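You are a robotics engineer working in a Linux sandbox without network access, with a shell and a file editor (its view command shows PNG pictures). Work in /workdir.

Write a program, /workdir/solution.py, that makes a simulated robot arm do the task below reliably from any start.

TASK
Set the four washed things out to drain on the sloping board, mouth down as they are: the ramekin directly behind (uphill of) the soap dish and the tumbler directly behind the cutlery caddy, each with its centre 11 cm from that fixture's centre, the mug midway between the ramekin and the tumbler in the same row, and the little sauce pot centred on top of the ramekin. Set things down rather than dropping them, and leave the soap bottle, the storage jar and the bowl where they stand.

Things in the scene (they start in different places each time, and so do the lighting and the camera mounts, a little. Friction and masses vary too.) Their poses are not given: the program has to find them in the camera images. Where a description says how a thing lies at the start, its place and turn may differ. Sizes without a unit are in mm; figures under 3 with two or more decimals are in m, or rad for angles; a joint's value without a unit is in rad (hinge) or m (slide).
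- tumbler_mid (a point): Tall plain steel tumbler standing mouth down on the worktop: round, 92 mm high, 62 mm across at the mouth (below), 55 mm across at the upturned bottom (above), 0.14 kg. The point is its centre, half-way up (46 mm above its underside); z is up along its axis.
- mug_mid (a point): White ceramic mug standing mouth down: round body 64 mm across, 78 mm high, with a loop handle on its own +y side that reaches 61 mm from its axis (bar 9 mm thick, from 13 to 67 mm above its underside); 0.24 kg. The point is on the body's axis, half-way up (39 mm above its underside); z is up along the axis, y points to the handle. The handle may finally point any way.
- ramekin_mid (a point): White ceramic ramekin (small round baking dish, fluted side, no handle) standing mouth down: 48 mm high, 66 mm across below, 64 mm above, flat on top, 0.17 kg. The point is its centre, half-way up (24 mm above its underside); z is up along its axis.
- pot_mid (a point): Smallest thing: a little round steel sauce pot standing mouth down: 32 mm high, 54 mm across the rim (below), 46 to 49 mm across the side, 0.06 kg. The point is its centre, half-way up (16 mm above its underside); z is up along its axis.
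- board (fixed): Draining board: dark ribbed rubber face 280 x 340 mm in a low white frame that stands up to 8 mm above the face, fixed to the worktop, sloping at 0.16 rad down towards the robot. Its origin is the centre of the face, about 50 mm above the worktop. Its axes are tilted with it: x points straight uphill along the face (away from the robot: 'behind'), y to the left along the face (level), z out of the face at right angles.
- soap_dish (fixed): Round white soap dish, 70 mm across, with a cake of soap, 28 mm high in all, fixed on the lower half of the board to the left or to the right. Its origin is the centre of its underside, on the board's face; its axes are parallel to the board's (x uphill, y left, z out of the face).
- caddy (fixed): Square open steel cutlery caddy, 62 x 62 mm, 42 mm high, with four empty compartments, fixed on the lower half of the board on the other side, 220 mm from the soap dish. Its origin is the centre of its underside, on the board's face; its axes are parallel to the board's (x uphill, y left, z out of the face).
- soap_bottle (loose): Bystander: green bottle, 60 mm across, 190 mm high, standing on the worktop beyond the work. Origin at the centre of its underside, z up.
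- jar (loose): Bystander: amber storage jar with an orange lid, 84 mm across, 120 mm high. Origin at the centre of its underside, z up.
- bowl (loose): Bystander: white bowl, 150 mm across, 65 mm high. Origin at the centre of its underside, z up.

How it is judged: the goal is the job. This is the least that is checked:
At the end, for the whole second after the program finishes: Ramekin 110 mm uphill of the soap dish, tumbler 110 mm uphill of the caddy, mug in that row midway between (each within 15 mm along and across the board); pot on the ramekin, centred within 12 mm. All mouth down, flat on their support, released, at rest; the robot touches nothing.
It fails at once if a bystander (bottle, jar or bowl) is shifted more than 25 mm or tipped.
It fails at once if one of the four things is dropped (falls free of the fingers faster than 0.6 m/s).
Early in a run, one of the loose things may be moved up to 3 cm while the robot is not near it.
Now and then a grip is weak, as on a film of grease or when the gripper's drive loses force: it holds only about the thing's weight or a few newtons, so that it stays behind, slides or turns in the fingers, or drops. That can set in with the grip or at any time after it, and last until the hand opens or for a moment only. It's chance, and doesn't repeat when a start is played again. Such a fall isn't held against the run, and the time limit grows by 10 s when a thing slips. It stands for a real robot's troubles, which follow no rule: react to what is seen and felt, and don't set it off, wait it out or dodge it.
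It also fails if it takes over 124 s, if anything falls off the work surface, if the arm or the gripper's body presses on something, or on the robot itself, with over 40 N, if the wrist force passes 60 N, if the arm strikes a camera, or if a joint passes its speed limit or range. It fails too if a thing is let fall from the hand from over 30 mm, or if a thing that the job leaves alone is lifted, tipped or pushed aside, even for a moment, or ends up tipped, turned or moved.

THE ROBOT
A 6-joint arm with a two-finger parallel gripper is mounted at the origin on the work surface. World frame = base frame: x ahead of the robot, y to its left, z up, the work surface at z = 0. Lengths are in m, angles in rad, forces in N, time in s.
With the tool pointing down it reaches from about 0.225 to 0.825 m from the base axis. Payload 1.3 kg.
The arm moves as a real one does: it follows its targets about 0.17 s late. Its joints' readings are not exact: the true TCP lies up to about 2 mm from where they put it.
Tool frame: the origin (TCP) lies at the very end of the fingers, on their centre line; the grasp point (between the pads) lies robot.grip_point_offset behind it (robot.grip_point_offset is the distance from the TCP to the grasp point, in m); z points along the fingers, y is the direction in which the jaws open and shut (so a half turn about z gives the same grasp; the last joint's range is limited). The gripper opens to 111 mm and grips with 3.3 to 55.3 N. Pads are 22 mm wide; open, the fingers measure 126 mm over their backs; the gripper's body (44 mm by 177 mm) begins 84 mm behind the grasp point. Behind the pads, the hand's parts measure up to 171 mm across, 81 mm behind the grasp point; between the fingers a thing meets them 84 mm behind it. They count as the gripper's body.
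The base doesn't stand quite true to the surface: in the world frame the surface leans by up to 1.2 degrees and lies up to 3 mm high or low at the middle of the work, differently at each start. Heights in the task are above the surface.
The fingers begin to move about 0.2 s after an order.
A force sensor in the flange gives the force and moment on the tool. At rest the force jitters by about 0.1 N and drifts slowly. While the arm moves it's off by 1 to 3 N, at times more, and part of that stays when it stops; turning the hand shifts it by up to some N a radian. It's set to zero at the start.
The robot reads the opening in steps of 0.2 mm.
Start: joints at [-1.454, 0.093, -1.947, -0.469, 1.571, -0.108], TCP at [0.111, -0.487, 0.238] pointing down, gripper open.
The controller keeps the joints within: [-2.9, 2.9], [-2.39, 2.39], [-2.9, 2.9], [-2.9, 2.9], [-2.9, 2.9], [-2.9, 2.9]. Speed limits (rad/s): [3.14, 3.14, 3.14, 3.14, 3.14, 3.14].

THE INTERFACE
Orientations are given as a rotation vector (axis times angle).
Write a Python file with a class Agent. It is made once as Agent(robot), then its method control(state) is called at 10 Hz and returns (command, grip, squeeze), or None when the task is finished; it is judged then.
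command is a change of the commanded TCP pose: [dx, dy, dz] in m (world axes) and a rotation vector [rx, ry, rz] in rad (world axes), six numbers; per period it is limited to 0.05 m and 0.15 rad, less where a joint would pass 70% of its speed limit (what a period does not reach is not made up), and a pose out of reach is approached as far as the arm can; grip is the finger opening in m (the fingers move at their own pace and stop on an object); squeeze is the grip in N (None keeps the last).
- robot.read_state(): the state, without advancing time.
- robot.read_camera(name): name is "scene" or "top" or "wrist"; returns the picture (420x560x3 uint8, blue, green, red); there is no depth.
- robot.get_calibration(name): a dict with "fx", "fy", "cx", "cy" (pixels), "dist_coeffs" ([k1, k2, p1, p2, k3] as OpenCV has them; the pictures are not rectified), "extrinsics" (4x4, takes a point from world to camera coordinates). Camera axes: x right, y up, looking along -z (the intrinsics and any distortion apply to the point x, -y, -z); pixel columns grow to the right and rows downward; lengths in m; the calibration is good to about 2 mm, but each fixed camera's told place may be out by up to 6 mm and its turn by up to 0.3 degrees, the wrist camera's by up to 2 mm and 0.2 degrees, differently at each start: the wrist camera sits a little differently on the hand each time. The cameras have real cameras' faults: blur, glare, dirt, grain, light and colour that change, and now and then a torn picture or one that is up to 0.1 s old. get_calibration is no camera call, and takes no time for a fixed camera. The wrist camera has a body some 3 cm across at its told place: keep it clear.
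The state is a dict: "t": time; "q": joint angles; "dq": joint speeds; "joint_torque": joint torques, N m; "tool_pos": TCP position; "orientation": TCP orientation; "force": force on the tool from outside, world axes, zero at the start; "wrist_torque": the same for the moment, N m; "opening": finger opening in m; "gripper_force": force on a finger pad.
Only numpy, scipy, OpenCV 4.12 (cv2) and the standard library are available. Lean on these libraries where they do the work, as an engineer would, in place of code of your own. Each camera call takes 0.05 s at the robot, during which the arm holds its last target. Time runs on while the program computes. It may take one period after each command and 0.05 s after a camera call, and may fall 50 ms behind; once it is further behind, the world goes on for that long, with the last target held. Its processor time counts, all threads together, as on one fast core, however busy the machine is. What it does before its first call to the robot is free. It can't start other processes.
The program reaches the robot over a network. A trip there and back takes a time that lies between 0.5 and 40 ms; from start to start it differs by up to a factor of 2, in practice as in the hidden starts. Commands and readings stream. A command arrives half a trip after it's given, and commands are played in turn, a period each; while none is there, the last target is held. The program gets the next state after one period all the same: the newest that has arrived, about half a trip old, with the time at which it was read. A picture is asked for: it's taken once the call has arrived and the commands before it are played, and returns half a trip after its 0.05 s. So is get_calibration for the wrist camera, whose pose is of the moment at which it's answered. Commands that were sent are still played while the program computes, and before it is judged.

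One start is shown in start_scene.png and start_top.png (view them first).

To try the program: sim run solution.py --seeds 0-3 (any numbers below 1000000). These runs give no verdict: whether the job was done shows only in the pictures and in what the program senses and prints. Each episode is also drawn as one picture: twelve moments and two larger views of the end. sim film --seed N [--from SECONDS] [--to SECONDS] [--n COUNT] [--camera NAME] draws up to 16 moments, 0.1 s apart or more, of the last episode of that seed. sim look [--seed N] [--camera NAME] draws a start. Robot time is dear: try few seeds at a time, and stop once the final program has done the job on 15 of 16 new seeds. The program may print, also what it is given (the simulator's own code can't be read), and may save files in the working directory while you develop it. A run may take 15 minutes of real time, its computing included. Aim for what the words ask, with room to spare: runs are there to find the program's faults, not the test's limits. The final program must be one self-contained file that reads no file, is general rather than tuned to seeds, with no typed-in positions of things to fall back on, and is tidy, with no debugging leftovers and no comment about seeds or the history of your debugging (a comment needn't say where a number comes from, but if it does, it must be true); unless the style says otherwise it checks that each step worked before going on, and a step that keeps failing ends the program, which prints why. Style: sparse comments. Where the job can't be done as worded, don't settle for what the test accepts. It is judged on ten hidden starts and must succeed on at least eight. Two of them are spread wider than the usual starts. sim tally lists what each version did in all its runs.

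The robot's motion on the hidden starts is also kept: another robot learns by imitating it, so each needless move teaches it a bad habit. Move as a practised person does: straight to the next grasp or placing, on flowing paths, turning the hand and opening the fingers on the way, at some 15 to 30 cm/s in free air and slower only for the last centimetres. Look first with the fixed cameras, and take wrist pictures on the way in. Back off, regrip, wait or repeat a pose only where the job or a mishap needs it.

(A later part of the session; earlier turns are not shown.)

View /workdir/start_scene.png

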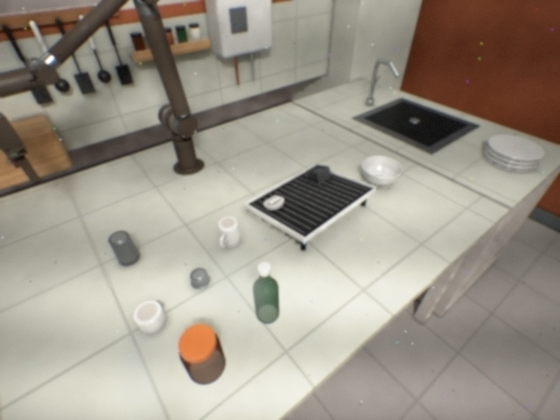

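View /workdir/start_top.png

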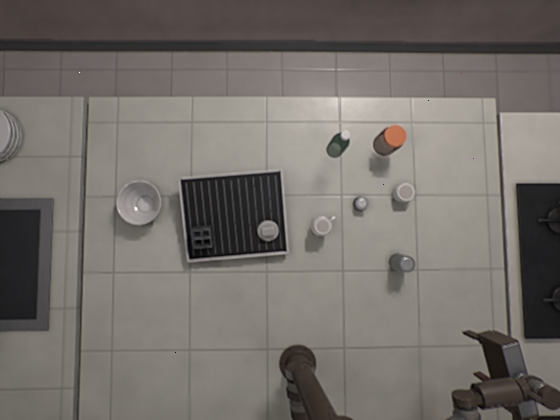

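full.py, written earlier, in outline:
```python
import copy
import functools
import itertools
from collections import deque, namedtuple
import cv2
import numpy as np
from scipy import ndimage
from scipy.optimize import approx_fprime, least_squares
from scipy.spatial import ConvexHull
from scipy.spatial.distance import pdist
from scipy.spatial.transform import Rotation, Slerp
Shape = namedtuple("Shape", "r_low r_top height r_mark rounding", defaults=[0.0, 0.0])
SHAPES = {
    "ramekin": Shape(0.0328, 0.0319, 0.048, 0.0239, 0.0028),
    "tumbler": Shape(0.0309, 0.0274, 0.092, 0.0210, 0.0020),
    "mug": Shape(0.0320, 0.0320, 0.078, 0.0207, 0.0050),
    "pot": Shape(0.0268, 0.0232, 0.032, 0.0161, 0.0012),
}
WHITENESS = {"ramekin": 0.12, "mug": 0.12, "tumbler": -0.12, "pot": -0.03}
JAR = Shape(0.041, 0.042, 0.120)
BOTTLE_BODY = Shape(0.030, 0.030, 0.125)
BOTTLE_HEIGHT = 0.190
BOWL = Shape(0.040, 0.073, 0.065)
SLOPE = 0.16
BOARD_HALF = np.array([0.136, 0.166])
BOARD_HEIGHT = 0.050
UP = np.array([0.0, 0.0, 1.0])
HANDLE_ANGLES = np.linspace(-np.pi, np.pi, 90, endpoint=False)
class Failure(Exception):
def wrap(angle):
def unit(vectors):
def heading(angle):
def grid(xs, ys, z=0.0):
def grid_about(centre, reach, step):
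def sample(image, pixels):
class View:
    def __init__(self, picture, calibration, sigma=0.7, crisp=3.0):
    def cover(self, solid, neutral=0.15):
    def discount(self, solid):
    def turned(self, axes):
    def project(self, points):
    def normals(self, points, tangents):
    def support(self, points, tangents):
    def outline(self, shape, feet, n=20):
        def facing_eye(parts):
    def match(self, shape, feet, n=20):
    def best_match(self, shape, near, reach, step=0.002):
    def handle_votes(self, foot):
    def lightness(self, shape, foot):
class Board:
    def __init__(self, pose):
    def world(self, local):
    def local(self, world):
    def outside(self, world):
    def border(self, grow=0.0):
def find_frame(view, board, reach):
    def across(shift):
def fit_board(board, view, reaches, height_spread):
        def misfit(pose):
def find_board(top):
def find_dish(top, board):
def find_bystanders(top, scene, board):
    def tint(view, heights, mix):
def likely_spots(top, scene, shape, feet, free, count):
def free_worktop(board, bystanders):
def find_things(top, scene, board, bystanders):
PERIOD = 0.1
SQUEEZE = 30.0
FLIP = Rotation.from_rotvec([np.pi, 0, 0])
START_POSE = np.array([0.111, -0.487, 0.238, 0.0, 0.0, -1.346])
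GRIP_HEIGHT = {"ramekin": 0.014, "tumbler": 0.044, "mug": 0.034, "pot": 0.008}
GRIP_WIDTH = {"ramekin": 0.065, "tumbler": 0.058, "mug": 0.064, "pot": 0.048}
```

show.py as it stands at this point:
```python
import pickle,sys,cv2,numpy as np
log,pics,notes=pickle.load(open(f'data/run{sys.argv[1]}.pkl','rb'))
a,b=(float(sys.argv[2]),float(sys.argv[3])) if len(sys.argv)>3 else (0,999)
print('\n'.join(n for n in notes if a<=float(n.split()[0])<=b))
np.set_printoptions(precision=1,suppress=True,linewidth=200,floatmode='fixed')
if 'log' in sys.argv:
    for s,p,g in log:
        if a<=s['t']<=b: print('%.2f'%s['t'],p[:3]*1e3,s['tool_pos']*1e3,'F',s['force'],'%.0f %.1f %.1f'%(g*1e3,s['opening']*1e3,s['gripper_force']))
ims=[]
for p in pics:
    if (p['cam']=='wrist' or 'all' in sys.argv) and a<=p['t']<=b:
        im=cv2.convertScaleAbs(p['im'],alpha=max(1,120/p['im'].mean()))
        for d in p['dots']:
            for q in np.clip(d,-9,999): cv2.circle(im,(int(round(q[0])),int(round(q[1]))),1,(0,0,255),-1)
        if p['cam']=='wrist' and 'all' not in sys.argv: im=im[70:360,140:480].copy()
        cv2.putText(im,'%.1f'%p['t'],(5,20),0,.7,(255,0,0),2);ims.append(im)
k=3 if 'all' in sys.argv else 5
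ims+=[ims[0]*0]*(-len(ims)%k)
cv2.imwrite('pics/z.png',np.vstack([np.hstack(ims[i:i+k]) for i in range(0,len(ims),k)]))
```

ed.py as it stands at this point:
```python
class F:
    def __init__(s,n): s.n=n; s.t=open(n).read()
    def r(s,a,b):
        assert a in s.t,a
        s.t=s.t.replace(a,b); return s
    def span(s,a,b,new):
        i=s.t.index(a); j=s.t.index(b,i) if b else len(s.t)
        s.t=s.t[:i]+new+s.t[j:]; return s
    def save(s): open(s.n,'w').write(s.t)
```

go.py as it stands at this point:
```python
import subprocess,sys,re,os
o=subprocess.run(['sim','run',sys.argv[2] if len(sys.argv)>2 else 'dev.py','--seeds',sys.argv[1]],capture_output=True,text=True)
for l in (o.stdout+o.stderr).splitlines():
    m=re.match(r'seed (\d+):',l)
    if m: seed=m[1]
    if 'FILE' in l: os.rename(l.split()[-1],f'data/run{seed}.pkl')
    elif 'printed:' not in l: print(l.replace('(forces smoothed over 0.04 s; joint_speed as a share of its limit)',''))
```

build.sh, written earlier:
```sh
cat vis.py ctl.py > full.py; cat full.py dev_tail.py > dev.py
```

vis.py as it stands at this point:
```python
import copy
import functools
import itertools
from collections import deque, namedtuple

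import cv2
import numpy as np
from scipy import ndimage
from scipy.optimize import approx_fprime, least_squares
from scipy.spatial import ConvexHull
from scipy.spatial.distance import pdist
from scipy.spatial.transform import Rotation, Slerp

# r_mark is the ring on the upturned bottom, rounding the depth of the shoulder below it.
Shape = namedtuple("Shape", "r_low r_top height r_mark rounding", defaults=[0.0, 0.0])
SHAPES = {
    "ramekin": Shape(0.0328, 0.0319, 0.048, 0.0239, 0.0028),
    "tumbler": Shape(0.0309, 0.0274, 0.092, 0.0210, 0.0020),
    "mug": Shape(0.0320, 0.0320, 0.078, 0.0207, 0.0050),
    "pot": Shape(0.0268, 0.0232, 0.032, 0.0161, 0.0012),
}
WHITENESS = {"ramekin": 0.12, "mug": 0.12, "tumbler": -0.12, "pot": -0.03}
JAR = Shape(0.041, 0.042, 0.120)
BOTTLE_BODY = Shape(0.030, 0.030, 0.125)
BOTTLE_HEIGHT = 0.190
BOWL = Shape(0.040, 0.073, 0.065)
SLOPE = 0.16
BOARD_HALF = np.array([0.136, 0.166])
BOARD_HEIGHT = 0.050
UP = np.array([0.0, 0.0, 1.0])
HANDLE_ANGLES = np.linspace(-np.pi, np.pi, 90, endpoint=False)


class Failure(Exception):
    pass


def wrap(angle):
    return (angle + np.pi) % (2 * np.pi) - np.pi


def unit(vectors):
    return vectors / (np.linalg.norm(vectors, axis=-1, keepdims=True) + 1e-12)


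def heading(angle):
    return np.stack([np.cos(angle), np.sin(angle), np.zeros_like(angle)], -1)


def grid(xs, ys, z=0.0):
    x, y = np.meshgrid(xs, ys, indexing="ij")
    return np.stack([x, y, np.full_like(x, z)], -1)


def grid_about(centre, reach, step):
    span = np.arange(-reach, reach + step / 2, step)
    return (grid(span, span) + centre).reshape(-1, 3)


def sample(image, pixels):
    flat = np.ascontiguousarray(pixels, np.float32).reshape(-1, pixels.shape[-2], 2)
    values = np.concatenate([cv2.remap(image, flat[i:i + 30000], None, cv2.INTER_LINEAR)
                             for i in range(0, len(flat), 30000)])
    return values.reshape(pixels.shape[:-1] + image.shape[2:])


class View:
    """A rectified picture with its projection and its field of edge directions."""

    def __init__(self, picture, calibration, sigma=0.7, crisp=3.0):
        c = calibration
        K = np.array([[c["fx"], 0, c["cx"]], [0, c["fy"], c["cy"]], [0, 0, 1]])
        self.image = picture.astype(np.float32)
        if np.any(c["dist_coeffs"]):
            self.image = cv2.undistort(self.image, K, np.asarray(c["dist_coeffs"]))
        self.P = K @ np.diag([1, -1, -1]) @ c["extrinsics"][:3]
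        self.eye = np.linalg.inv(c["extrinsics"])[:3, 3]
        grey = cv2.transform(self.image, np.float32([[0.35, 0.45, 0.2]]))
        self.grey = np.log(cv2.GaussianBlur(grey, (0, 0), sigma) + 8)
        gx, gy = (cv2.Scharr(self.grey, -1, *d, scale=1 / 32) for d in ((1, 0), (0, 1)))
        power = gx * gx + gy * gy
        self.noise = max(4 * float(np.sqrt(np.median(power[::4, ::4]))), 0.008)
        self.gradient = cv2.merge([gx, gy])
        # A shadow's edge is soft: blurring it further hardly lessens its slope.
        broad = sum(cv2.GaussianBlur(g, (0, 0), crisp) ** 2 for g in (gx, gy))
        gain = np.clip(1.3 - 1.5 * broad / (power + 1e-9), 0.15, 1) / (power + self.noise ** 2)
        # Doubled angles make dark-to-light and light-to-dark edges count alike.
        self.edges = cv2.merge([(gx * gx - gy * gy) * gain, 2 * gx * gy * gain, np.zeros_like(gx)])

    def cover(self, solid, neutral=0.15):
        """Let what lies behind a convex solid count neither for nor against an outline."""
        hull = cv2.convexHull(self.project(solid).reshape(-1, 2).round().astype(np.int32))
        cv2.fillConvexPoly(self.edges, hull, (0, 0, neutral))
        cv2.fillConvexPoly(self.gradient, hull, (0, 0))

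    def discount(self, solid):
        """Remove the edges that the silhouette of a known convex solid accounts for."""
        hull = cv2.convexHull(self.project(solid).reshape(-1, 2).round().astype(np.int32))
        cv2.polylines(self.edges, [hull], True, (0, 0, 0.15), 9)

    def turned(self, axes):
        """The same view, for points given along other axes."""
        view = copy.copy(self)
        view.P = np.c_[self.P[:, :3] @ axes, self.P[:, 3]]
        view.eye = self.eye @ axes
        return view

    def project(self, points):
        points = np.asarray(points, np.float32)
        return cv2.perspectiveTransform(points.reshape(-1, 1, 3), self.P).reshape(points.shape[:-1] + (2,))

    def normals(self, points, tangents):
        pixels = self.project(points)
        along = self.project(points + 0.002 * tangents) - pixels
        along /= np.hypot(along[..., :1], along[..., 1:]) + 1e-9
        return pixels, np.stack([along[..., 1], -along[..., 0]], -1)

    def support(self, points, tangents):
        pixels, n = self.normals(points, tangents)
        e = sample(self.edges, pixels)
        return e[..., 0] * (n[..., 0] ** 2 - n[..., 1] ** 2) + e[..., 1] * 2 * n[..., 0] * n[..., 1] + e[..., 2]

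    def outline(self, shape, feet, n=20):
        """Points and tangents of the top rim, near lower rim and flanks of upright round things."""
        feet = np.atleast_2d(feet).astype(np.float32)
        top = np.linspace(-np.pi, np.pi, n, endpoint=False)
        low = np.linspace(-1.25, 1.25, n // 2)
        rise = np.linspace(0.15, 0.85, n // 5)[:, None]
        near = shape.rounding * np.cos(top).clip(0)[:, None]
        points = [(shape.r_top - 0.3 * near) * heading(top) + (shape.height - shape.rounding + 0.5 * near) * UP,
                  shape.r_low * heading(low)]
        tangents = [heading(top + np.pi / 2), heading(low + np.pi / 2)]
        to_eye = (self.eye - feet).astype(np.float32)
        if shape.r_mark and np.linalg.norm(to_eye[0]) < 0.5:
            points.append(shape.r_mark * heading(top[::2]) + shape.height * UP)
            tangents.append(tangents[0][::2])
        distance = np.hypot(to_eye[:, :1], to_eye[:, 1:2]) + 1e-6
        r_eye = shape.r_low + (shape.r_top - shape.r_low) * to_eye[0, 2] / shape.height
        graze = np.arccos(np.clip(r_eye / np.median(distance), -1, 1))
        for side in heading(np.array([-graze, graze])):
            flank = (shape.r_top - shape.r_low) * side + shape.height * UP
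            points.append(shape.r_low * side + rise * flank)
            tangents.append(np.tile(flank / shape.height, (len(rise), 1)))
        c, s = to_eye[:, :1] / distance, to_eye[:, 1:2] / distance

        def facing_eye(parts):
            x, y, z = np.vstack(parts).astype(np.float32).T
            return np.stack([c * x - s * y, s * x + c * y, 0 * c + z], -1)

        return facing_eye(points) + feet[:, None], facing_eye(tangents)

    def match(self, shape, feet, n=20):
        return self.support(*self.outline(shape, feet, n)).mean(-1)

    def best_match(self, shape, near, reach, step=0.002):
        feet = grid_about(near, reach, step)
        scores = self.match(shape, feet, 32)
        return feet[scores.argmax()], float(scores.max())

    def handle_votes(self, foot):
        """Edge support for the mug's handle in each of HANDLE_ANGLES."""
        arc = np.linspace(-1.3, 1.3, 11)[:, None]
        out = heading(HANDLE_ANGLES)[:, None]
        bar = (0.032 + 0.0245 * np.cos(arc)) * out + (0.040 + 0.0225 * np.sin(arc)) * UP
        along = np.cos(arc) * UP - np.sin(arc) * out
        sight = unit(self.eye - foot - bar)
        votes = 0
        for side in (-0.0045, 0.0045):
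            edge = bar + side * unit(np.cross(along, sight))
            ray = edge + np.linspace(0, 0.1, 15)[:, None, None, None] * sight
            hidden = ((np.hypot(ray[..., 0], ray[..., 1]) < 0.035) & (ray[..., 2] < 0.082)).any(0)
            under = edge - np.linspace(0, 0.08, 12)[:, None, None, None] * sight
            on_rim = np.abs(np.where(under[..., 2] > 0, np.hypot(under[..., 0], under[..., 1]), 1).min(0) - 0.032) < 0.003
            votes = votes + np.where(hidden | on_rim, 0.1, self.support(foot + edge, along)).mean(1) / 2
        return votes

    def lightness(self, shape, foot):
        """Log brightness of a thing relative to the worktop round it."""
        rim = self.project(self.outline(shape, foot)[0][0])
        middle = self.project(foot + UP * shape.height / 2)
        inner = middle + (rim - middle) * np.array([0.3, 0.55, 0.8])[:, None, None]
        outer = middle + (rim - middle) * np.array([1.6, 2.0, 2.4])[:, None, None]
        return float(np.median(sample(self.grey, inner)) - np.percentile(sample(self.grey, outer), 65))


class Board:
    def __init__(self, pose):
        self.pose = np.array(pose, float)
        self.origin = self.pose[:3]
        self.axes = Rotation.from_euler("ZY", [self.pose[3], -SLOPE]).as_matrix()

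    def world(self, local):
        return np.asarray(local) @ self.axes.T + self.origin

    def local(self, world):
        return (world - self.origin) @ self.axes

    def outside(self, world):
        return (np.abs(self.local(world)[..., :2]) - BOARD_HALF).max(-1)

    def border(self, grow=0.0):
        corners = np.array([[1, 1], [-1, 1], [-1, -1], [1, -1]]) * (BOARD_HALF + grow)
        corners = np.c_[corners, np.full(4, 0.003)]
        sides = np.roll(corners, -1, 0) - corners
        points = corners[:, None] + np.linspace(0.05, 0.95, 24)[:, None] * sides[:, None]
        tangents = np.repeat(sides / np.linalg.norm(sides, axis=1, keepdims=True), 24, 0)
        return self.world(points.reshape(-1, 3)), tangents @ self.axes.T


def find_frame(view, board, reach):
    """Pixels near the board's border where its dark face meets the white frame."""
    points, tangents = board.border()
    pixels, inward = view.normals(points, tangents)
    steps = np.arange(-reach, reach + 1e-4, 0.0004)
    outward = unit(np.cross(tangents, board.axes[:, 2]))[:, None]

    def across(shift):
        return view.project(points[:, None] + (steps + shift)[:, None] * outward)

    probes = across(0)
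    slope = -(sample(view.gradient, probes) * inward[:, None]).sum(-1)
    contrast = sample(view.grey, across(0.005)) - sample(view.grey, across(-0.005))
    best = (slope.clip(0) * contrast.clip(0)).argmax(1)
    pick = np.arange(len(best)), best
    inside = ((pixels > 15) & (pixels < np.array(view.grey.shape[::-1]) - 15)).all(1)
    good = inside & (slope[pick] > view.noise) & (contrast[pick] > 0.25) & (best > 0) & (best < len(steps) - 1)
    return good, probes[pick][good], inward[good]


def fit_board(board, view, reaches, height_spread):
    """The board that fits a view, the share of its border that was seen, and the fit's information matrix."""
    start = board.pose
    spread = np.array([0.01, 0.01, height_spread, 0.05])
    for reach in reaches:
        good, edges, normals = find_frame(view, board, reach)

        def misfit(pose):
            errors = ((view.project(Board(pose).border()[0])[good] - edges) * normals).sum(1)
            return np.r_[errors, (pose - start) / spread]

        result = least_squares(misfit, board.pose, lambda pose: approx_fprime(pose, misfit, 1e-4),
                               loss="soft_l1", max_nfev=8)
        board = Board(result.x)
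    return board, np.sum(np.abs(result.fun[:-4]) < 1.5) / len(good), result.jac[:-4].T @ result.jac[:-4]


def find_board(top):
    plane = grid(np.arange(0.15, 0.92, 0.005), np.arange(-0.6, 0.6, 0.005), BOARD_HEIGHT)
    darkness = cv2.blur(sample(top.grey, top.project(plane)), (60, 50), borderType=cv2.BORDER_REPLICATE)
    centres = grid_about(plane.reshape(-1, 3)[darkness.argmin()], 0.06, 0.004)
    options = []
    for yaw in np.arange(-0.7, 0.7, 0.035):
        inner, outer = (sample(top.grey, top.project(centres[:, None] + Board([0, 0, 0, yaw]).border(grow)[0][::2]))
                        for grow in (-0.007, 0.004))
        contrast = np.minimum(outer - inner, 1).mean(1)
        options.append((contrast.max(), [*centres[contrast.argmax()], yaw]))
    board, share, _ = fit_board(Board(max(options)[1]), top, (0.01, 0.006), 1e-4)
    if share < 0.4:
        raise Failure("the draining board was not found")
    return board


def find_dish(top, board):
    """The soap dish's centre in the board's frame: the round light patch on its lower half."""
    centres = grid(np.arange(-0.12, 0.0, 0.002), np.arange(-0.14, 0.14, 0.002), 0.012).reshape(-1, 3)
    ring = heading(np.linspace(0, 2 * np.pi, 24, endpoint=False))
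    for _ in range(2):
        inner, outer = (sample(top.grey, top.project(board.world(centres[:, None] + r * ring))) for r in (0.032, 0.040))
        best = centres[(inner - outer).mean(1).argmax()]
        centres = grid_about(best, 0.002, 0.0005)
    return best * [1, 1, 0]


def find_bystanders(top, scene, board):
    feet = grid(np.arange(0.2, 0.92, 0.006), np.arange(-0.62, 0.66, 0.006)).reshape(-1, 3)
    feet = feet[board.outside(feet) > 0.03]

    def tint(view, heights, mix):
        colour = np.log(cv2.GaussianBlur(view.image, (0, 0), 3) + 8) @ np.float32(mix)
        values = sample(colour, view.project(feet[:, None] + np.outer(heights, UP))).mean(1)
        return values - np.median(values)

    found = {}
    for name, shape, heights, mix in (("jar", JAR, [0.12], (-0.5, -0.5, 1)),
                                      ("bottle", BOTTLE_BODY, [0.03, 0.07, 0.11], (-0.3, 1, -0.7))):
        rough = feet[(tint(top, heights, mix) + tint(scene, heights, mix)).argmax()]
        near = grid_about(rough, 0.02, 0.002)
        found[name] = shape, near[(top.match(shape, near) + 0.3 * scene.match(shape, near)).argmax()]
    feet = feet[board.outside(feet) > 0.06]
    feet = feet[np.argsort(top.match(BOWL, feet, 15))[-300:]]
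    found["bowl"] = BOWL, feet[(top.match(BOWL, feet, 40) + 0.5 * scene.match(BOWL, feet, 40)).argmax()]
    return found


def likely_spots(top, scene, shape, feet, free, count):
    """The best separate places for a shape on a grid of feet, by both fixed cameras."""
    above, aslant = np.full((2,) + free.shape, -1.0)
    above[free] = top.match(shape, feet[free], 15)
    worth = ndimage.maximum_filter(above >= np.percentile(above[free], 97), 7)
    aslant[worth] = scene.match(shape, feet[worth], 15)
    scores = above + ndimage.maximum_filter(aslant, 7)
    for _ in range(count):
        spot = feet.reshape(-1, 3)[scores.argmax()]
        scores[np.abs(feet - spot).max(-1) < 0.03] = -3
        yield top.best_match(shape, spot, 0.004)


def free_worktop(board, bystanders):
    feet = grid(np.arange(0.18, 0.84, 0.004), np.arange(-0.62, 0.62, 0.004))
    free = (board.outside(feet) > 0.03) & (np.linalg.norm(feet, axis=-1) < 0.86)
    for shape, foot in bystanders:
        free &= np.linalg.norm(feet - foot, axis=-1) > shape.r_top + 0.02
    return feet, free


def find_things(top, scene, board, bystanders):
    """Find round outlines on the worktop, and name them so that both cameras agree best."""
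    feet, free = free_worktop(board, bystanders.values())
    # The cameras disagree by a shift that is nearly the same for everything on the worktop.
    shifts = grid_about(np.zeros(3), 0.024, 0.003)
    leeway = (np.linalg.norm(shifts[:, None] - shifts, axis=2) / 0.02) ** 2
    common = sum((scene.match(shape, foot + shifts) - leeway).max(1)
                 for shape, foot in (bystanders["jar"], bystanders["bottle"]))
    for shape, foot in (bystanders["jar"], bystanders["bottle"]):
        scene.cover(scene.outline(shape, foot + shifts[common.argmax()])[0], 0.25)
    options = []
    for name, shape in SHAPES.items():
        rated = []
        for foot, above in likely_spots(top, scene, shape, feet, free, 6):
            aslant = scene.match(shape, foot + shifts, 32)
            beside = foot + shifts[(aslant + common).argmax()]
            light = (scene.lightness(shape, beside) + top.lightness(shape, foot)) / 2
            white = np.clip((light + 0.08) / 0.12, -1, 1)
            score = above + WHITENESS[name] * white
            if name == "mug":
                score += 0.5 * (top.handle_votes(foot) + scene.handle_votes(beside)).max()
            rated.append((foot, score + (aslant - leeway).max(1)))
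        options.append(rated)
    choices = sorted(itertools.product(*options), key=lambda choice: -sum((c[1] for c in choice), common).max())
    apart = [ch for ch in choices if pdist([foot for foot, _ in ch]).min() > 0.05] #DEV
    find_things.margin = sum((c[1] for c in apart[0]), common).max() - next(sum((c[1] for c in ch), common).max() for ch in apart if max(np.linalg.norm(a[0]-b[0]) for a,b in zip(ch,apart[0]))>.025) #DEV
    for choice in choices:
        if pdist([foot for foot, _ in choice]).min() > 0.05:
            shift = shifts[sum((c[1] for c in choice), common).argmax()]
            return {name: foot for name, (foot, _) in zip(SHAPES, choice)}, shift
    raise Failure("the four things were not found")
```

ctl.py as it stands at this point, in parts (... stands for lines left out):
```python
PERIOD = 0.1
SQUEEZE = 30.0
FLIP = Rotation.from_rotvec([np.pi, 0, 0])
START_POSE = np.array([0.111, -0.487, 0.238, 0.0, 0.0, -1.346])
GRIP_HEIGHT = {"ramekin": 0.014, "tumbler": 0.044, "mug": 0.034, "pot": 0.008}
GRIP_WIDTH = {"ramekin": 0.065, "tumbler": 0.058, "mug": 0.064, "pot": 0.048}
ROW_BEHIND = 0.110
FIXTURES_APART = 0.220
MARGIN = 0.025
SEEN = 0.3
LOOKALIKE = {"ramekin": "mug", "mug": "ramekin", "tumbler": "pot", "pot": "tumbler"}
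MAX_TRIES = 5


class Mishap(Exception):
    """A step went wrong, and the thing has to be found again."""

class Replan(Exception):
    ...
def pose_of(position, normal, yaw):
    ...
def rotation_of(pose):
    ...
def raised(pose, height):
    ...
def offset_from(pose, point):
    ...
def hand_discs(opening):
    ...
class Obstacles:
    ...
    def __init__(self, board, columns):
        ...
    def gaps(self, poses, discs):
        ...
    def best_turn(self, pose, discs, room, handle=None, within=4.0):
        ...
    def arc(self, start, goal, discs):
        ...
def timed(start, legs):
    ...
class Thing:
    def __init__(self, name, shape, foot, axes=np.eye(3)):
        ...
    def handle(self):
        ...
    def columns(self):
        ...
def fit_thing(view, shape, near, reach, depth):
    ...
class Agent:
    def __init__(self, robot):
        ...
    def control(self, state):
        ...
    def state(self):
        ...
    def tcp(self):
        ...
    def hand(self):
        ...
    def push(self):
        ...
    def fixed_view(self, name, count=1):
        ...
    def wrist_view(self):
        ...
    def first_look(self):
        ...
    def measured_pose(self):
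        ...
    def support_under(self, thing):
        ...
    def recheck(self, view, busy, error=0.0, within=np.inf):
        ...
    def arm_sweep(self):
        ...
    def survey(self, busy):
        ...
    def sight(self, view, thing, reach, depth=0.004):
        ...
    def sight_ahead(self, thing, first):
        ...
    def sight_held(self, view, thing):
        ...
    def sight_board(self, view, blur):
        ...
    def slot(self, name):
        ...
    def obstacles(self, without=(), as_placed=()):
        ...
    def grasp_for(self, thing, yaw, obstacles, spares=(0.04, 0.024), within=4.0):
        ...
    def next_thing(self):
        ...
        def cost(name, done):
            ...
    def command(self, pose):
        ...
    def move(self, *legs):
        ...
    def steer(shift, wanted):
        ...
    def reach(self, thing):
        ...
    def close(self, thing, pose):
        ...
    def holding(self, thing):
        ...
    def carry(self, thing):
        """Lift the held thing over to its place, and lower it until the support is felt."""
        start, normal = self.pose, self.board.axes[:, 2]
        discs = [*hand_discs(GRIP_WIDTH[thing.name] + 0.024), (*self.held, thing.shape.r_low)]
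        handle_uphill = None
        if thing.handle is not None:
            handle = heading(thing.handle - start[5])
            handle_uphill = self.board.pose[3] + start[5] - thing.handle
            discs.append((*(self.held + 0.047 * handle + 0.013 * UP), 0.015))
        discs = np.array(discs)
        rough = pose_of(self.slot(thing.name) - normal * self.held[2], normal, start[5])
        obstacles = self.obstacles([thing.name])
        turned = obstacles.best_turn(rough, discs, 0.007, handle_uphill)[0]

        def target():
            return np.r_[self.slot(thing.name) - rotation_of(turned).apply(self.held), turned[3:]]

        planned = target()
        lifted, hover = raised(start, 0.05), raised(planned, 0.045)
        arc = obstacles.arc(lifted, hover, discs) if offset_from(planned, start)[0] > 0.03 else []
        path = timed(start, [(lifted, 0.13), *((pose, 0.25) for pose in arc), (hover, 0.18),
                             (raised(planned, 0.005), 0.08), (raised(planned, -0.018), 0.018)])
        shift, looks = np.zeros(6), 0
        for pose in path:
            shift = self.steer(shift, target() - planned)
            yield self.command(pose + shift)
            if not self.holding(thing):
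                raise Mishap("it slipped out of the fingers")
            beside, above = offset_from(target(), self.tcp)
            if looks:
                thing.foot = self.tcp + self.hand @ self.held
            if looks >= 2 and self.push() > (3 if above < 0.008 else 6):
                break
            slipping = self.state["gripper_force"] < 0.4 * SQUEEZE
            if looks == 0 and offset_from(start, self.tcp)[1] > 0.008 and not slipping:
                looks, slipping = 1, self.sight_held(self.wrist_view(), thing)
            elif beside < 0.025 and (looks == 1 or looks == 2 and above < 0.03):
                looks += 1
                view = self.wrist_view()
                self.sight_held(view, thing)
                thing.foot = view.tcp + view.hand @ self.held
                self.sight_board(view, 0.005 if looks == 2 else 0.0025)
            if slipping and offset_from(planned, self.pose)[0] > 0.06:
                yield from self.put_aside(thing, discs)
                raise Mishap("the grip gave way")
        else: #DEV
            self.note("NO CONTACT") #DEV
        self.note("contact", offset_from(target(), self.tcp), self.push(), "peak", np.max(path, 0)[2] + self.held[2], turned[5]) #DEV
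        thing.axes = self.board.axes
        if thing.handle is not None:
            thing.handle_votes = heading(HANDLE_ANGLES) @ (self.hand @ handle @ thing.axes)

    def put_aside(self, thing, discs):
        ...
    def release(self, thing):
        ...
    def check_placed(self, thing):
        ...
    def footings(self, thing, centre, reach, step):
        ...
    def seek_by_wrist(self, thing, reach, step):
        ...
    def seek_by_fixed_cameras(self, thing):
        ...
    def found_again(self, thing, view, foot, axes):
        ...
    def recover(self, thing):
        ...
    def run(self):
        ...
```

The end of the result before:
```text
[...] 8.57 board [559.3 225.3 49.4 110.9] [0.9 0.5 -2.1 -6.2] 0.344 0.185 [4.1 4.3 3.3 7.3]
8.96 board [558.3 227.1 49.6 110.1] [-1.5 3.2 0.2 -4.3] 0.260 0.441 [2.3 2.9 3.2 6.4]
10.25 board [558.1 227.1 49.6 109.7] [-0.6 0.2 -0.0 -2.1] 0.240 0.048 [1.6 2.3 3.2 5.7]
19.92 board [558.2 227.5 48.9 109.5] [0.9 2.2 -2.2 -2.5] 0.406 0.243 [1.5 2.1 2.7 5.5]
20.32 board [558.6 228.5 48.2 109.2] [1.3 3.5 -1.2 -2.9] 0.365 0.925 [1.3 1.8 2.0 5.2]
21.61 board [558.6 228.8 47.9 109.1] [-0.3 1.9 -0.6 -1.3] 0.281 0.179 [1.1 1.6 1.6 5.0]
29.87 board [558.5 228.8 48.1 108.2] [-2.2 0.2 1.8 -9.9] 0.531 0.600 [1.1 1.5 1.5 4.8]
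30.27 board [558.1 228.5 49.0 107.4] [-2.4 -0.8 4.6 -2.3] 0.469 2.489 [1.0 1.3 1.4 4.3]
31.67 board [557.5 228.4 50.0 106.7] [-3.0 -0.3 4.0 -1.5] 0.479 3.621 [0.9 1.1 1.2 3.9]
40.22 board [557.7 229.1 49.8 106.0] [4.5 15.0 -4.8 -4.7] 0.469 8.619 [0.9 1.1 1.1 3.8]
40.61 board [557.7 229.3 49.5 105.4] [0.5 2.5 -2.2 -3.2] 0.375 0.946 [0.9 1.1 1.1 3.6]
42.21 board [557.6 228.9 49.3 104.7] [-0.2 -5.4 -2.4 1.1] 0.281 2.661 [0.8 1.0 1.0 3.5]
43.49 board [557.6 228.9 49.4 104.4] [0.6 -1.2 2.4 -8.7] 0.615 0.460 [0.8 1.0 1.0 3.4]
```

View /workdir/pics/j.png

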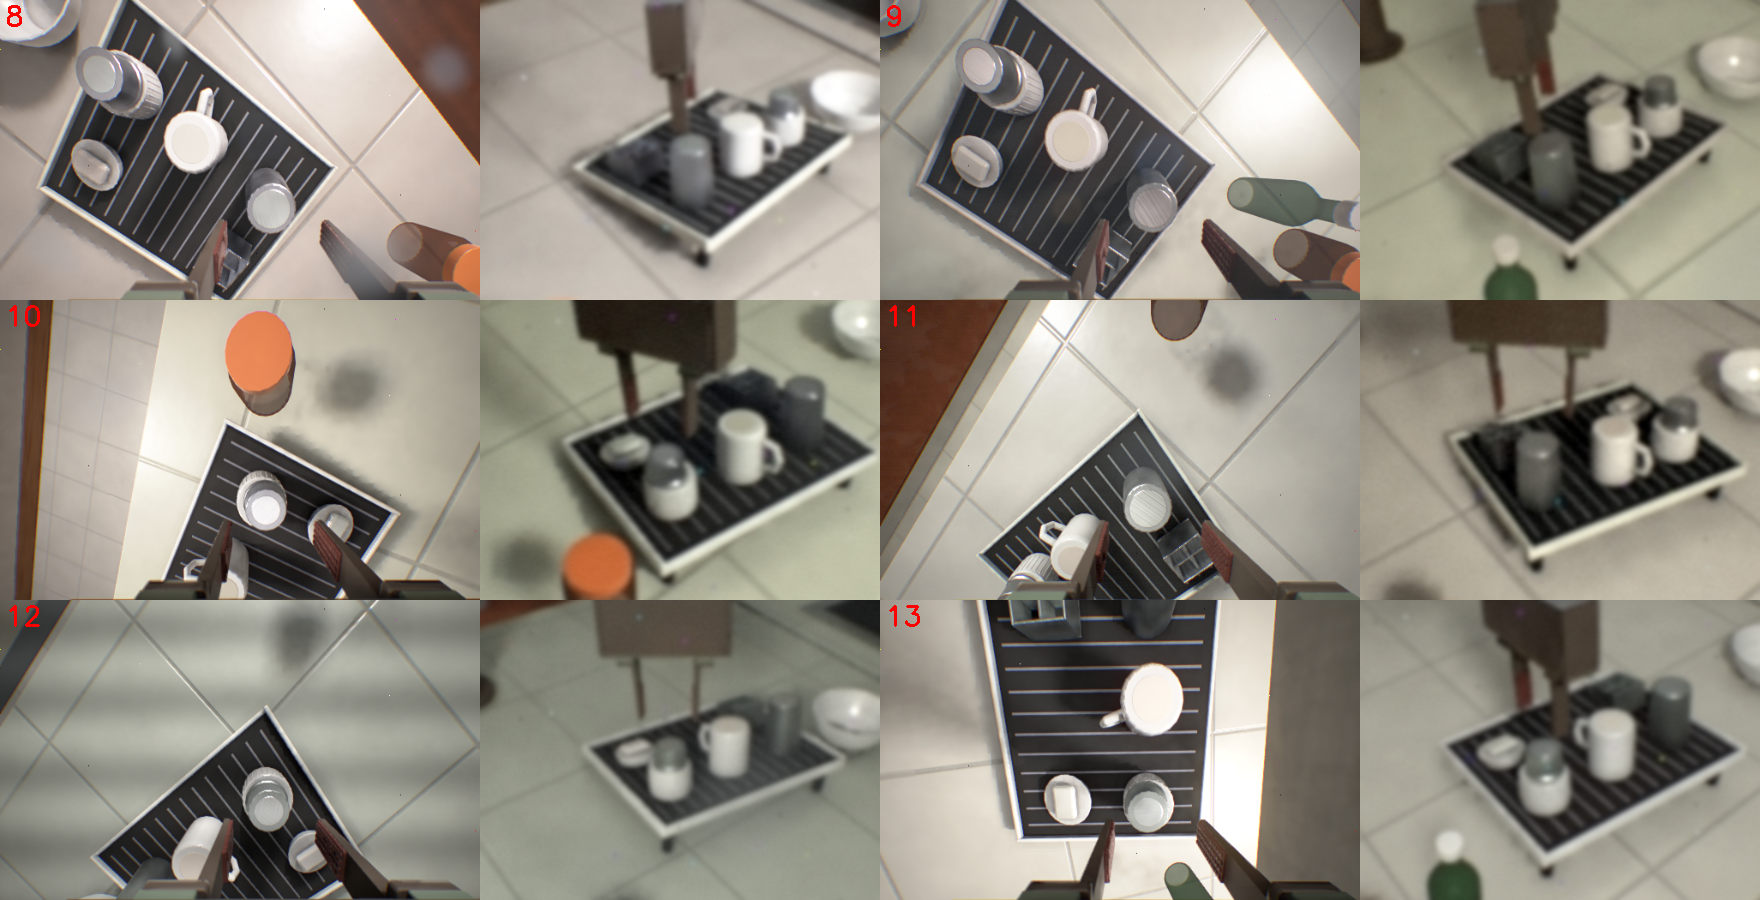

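```bash
cd /workdir; cat > a4.py <<'E'
import pickle,sys,full
from full import *
np.set_printoptions(precision=1,suppress=True,linewidth=220,floatmode='fixed')
for i in range(8,14):
    log,pics,notes=pickle.load(open(f'data/run{i}.pkl','rb'))
    t0=View(pics[0]['im'],pics[0]['cal'],crisp=2.2);bt=find_board(t0);dish=find_dish(t0,bt)
    b=Board(np.array([n for n in notes if ' board ' in n][-1].split('[')[1].strip('] ').split(),float)/1e3)
    tp=[float(n.split()[0]) for n in notes if 'PLACED' in n or 'held0' in n]
    vs=[View(p['im'],p['cal'],1.1) for p in pics if p['cam']=='wrist' and min(abs(p['t']-t) for t in tp)<.011]
    E=[(v,*find_frame(v,b,.005)) for v in vs]
    def f(x):
        full.BOARD_HALF=x[4:6]/1e3;B=Board(x[:4]/1e3);B.axes=B.axes@Rotation.from_rotvec([x[6]/1e3,x[7]/1e3,0]).as_matrix()
        return np.concatenate([((v.project(B.border()[0])[g]-e)*n).sum(1) for v,g,e,n in E])
    H=full.BOARD_HALF;r=least_squares(f,np.r_[b.pose,H,0,0]*1e3,lambda x:approx_fprime(x,f,.1),loss='soft_l1');full.BOARD_HALF=H
    B=Board(r.x[:4]/1e3);v=vs[-1].turned(B.axes)
    o=[(h,)+v.best_match(Shape(.033,.035,h),B.world(dish)@B.axes,.008,.0005) for h in (.008,.012,.016)]
    print(i,'kal-top',(b.pose-bt.pose)*1e3,'joint-kal',r.x[:4]-b.pose*1e3,r.x[4:],'dish',dish[:2]*1e3,*[(str(B.local(B.axes@f_)[:2]*1e3),round(s,2)) for h,f_,s in o])
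    if i in(8,11):
      for n in notes:
        if 'contact' in n:
            t=float(n.split()[0]);print('  ',*[((s['tool_pos']-p[:3])@b.axes*1e3) for s,p,g in log if t-.35<s['t']<t+.45])
E
python3 a4.py; python3 show.py 11 | grep -E "held|sight|rival"
```

```text
8 kal-top [-1.1  3.7 -0.6 -7.4] joint-kal [ 1.5 -1.2 -2.5 -1.6] [135.0 169.8  -2.4  25.1] dish [-58.5 110.5] ('[-64.5 113.5]', 0.71) ('[-64.0 113.0]', 0.67) ('[-63.0 111.5]', 0.58)
   [ 0.8 -1.3  6.1] [ 0.6 -0.7  5.9] [ 1.3 -0.2  7.0] [2.3 0.1 1.0] [3.2 0.3 0.9] [3.2 0.3 0.9] [ 2.3  1.0 -1.1] [ 3.3 -1.1 -2.3]
   [ 1.2 -0.0  6.7] [ 1.0 -0.3  6.3] [ 0.8 -0.4  6.1] [ 1.9 -0.0  1.0] [3.0 0.4 1.0] [3.1 0.4 1.0] [ 1.6 -0.1 -1.1] [ 0.3 -0.6 -4.2]
   [2.2 0.2 7.2] [2.4 0.0 7.1] [ 2.1 -0.2  7.0] [2.6 0.0 1.0] [3.1 0.2 0.9] [3.2 0.3 0.9] [ 2.5 -0.1 -0.7] [ 1.5 -0.5 -3.2]
   [ 0.8 -0.5  6.1] [ 0.7 -0.4  6.0] [ 1.0 -0.5  6.6] [ 2.1 -0.2  1.0] [ 3.1 -0.1  0.9] [ 3.2 -0.1  0.9] [ 1.7 -0.1 -1.5] [ 0.9 -0.4 -1.5]
9 kal-top [-6.0 -4.1  0.2 -2.9] joint-kal [ 0.8  0.8 -0.6  0.5] [135.1 167.6 -15.0   4.4] dish [-59.5 110.5] ('[-61.0 112.5]', 0.76) ('[-60.5 112.0]', 0.69) ('[-60.5 111.5]', 0.55)
10 kal-top [ 0.9  2.8 -3.4 -1.9] joint-kal [ 1.2  0.1 -1.3  0.7] [134.7 169.2  -3.7  32.7] dish [ -58.0 -110.5] ('[ -60.0 -112.0]', 0.76) ('[ -59.0 -112.5]', 0.67) ('[ -55.5 -113.5]', 0.58)
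11 kal-top [ 5.4 -0.1 -1.1 -8.4] joint-kal [ 0.7  0.7 -2.6 -0.2] [135.8 166.5 -21.6 -17.5] dish [-58.0 111.0] ('[-50.0 113.0]', 0.06) ('[-66.0 119.0]', 0.06) ('[-66.0 115.5]', 0.06)
   [ 0.9 -1.0  6.0] [ 0.8 -0.5  5.9] [ 0.7 -0.4  5.9] [1.4 0.1 1.0] [1.8 0.3 0.9] [2.3 1.3 1.1] [1.4 1.9 0.1] [ 2.0 -0.1 -2.5]
   [ 1.2 -0.6  6.0] [ 0.8 -0.3  6.0] [ 0.9 -0.1  6.3] [1.8 0.6 1.0] [2.6 1.2 0.9] [2.7 1.3 0.9] [ 0.8  1.0 -1.3] [-0.4 -0.6 -5.1]
   [0.7 0.1 6.0] [0.5 0.2 6.0] [0.9 0.5 6.6] [1.4 0.9 1.0] [2.4 1.3 1.0] [2.4 1.4 1.0] [ 1.6  1.4 -0.8] [ 0.9  0.9 -3.1]
   [ 1.2 -2.1  6.0] [ 1.0 -1.6  5.8] [ 0.9 -1.1  5.8] [ 1.7 -1.0  1.0] [ 2.1 -0.5  0.9] [ 2.7 -0.3  0.9] [ 1.4  1.3 -0.7] [ 1.0  0.8 -0.9]
12 kal-top [ 0.8 -3.2 -1.3 -1.9] joint-kal [ 3.2 -0.1  1.3  2.6] [132.7 167.2  -5.1  17.9] dish [ -59.5 -108.5] ('[ -64.0 -110.0]', 0.62) ('[ -63.0 -110.0]', 0.5) ('[ -65.0 -107.5]', 0.45)
13 kal-top [-3.9 -5.1 -1.6 -6.5] joint-kal [ 0.8  0.8  0.8 -1.5] [134.8 167.1  -6.9   6.3] dish [ -59.0 -110.0] ('[ -59.5 -111.0]', 0.84) ('[ -59.0 -110.5]', 0.82) ('[ -58.5 -109.5]', 0.7)
2.98 sight ramekin [489.4 -466.0 -2.0] d [9.4 -22.0 -2.0] 0.721
2.98 rival 0.440
3.47 sight ramekin [489.3 -463.8 -3.0] d [-0.1 2.2 -3.0] 0.734
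4.75 sight ramekin [489.7 -464.1 -2.0] d [0.5 -0.2 -2.0] 0.537
4.75 held0 [-0.3 0.2 -16.7]
5.55 held ramekin [-0.3 0.2 -16.7] 0.527 0.527
8.85 held ramekin [0.7 0.2 -16.7] 0.427 0.427
9.24 held ramekin [0.7 0.2 -14.7] 0.449 0.449
10.53 sight ramekin [676.2 269.7 55.5] d [2.0 1.3 -1.0] 0.579
13.43 sight pot [654.3 -251.7 -3.1] d [4.3 -1.7 -2.0] 0.476
13.43 rival 0.140
13.93 sight pot [654.2 -252.0 -4.1] d [-0.1 -0.3 -3.0] 0.542
15.01 sight pot [655.0 -252.1 -3.1] d [0.2 0.2 -2.0] 0.463
15.01 held0 [0.5 -0.1 -10.7]
15.70 held pot [0.5 -0.1 -10.7] 0.407 0.407
18.30 held pot [-0.5 -0.1 -12.7] 0.497 0.497
18.70 held pot [0.5 -0.1 -10.7] 0.487 0.487
20.19 sight pot [671.3 272.1 100.8] d [0.2 0.9 -5.0] 0.459
23.57 sight mug [388.7 -331.9 -3.3] d [4.7 2.1 -2.0] 0.556
24.07 sight mug [388.3 -332.0 -4.4] d [-0.5 -0.2 -3.0] 0.519
25.27 sight mug [385.2 -335.4 -8.4] d [-3.4 -2.5 -7.0] 0.376
25.27 held0 [-4.1 -1.2 -41.7]
25.96 held mug [-4.1 -1.2 -41.7] 0.361 0.361
28.55 held mug [-2.1 -1.2 -39.7] 0.359 0.359
28.95 held mug [-3.1 -1.2 -41.7] 0.315 0.315
30.65 sight mug [655.9 162.6 52.9] d [1.6 2.8 -5.0] 0.450
32.92 sight tumbler [646.2 -110.7 -6.9] d [4.2 -6.7 -5.0] 0.540
33.42 sight tumbler [646.0 -101.7 -4.9] d [-0.2 9.0 -3.0] 0.712
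33.92 sight tumbler [646.7 -101.9 -3.9] d [0.7 -0.2 -2.0] 0.602
34.81 sight tumbler [647.9 -102.0 -2.9] d [1.2 -0.1 -1.0] 0.444
34.81 held0 [-0.0 1.1 -45.3]
35.60 held tumbler [-0.0 1.1 -45.3] 0.397 0.397
36.59 held tumbler [-0.0 0.1 -47.3] 0.471 0.471
36.99 held tumbler [-0.0 0.1 -47.3] 0.465 0.465
38.29 sight tumbler [633.2 49.5 54.9] d [0.7 0.3 -3.0] 0.556
39.57 sight tumbler [633.4 49.4 55.7] d [0.3 -0.1 -2.0] 0.680
```

```bash
cd /workdir; python3 - <<'E'
from ed import F
F('vis.py').r("[0.136, 0.166])","[0.1355, 0.1675])  # the dark part that shows inside the frame").r("0.002), 0.012).reshape","0.002), 0.007).reshape").save()
c=F('ctl.py')
c.r("self.slot(thing.name) - rotation_of(turned).apply(self.held), turned[3:]]","self.slot(thing.name) - GIVE * uphill - rotation_of(turned).apply(self.held), turned[3:]]")
c.r("start, normal = self.pose, self.board.axes[:, 2]","start, (uphill, _, normal) = self.pose, self.board.axes.T")
c.r("MARGIN = 0.025\n","MARGIN = 0.025\nGIVE = 0.003  # the arm yields uphill as it presses a thing down\n")
c.r("(raised(planned, 0.005), 0.08), (raised(planned, -0.018), 0.018)","(raised(planned, 0.003), 0.08), (raised(planned, -0.022), 0.018)")
c.save()
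E
cat > inj_tail.py <<'E'

_B=Agent
class Agent(_B):
    def carry(s,thing):
        mode,when=eval(open('inj.txt').read()).get(thing.name,(None,0))
        for i,(c,g,q) in enumerate(super().carry(thing)):
            if thing.tries==1 and mode and i>=when:
                if mode=='weak': q=3.3
                else:
                    g=GRIP_WIDTH[thing.name]+.012 if i<when+3 else g
            yield c,g,q
E
echo 'cat dev.py inj_tail.py > inj.py' >> build.sh; sh build.sh
echo "dict(mug=('weak',12),tumbler=('weak',18),pot=('weak',10),ramekin=('weak',5))" > inj.txt; python3 go.py 14 inj.py; python3 show.py 14 | grep -E "PLACED|contact|MISHAP|moved|seek|aside"
echo "dict(mug=('drop',10),tumbler=('drop',7),pot=('drop',10),ramekin=('drop',8))" > inj.txt; python3 go.py 15 inj.py; python3 show.py 15 | grep -E "PLACED|contact|MISHAP|moved|seek|aside"
```

```text
seed 14: ran (53.44 s, 1.03 s of it while the program computed)
  peaks : {'wrist_N': 8.46, 'joint_speed': 0.3}
    Trouble with the ramekin: the grip gave way.
    Trouble with the pot: the grip gave way.
    Trouble with the mug: the grip gave way.
    Trouble with the tumbler: the grip gave way.
    All four things were seen in their places.
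seed 14 drawn, picture: /workdir/pics/film_34_14.png
1 run
4.31 aside [332.4 -399.2 14.6 0.0 0.0 -466.0] [332.9 -398.6 14.2 0.0 0.0 -466.0]
4.41 MISHAP the grip gave way
4.89 seek ramekin [334.3 -399.0 2.0] 0.606
5.70 moved pot [-15.0 3.0 0.0] 0.108 0.578
11.40 contact [2.1 -0.2] 7.450 peak 0.112 -0.386
11.88 PLACED ramekin [1.2 -1.8 3.0]
17.76 aside [473.6 -112.1 11.1 0.0 0.0 -386.0] [472.8 -111.0 81.1 3.9 -26.9 -386.0]
18.86 MISHAP the grip gave way
19.34 seek pot [474.3 -112.4 -0.5] 0.649
24.77 contact [2.7 -0.4] 3.485 peak 0.143 -0.386
25.25 PLACED pot [0.4 0.2 1.0]
31.03 aside [637.8 31.7 39.7 0.0 0.0 -563.6] [637.3 32.0 125.2 8.9 -61.7 -563.6]
32.23 MISHAP the grip gave way
32.72 seek mug [638.2 25.8 -2.9] 0.436
37.21 contact [3.0 0.5] 5.096 peak 0.108 -0.564
37.68 PLACED mug [2.3 -0.6 1.0]
44.48 aside [641.6 -10.3 44.5 0.0 0.0 541.4] [639.6 -11.7 126.4 14.6 -102.3 541.4]
45.68 MISHAP the grip gave way
46.17 seek tumbler [637.8 -13.2 -0.1] 0.452
50.10 contact [0.9 0.6] 7.144 peak 0.095 0.861
50.58 PLACED tumbler [-2.0 -0.0 1.0]
50.58 moved bottle [6.0 -9.0 0.0] 0.446 0.562
51.85 PLACED tumbler [-1.4 0.0 1.0]
seed 15: ran (60.5 s, 2.15 s of it while the program computed)
  peaks : {'wrist_N': 9.91, 'joint_speed': 0.32}
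    Trouble with the ramekin: the grip gave way.
    Trouble with the mug: the grip gave way.
    Trouble with the mug: it is not where it was seen.
    Trouble with the mug: it is not where it was seen.
    Trouble with the mug: it is not where it was seen.
    Trouble with the mug: it is not where it was seen.
    Stopped: the mug could not be placed in 5 tries.
seed 15 drawn, picture: /workdir/pics/film_35_15.png
1 run
5.53 aside [612.6 -244.3 14.5 0.0 0.0 -1106.0] [614.2 -240.1 14.2 0.0 0.0 -1106.0]
5.73 MISHAP the grip gave way
6.21 seek ramekin [615.9 -237.6 -8.0] 0.487
11.94 contact [1.3 0.2] 3.433 peak 0.103 -0.706
12.43 PLACED ramekin [1.4 -0.5 6.0]
12.43 moved tumbler [-6.0 -27.0 0.0] -0.035 0.462
18.30 aside [490.0 -27.2 27.9 0.0 0.0 -1160.8] [492.0 -24.2 118.4 -10.9 -57.9 -1160.8]
18.80 MISHAP the grip gave way
19.38 seek mug [575.3 -39.3 -8.6] 0.272
20.81 seek mug [604.4 91.9 68.4] 0.356
23.64 seek fixed mug [598.1 86.3 64.5] 0.491
27.82 MISHAP it is not where it was seen
27.99 seek mug [666.1 43.1 -9.6] 0.302
29.07 seek mug [601.5 80.6 60.2] 0.308
32.42 seek fixed mug [598.1 86.3 64.5] 0.481
36.52 MISHAP it is not where it was seen
36.69 seek mug [666.1 43.1 -9.6] 0.302
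37.77 seek mug [601.5 80.6 60.2] 0.311
41.09 seek fixed mug [598.1 86.3 64.5] 0.493
45.21 MISHAP it is not where it was seen
45.38 seek mug [666.1 43.1 -9.6] 0.302
46.46 seek mug [411.6 -57.9 -10.6] 0.297
49.77 seek fixed mug [596.3 76.5 64.5] 0.485
53.87 MISHAP it is not where it was seen
54.04 seek mug [596.7 -2.7 -6.6] 0.292
55.20 seek mug [411.9 -67.2 -10.6] 0.297
58.58 seek fixed mug [598.1 86.3 64.5] 0.485
```

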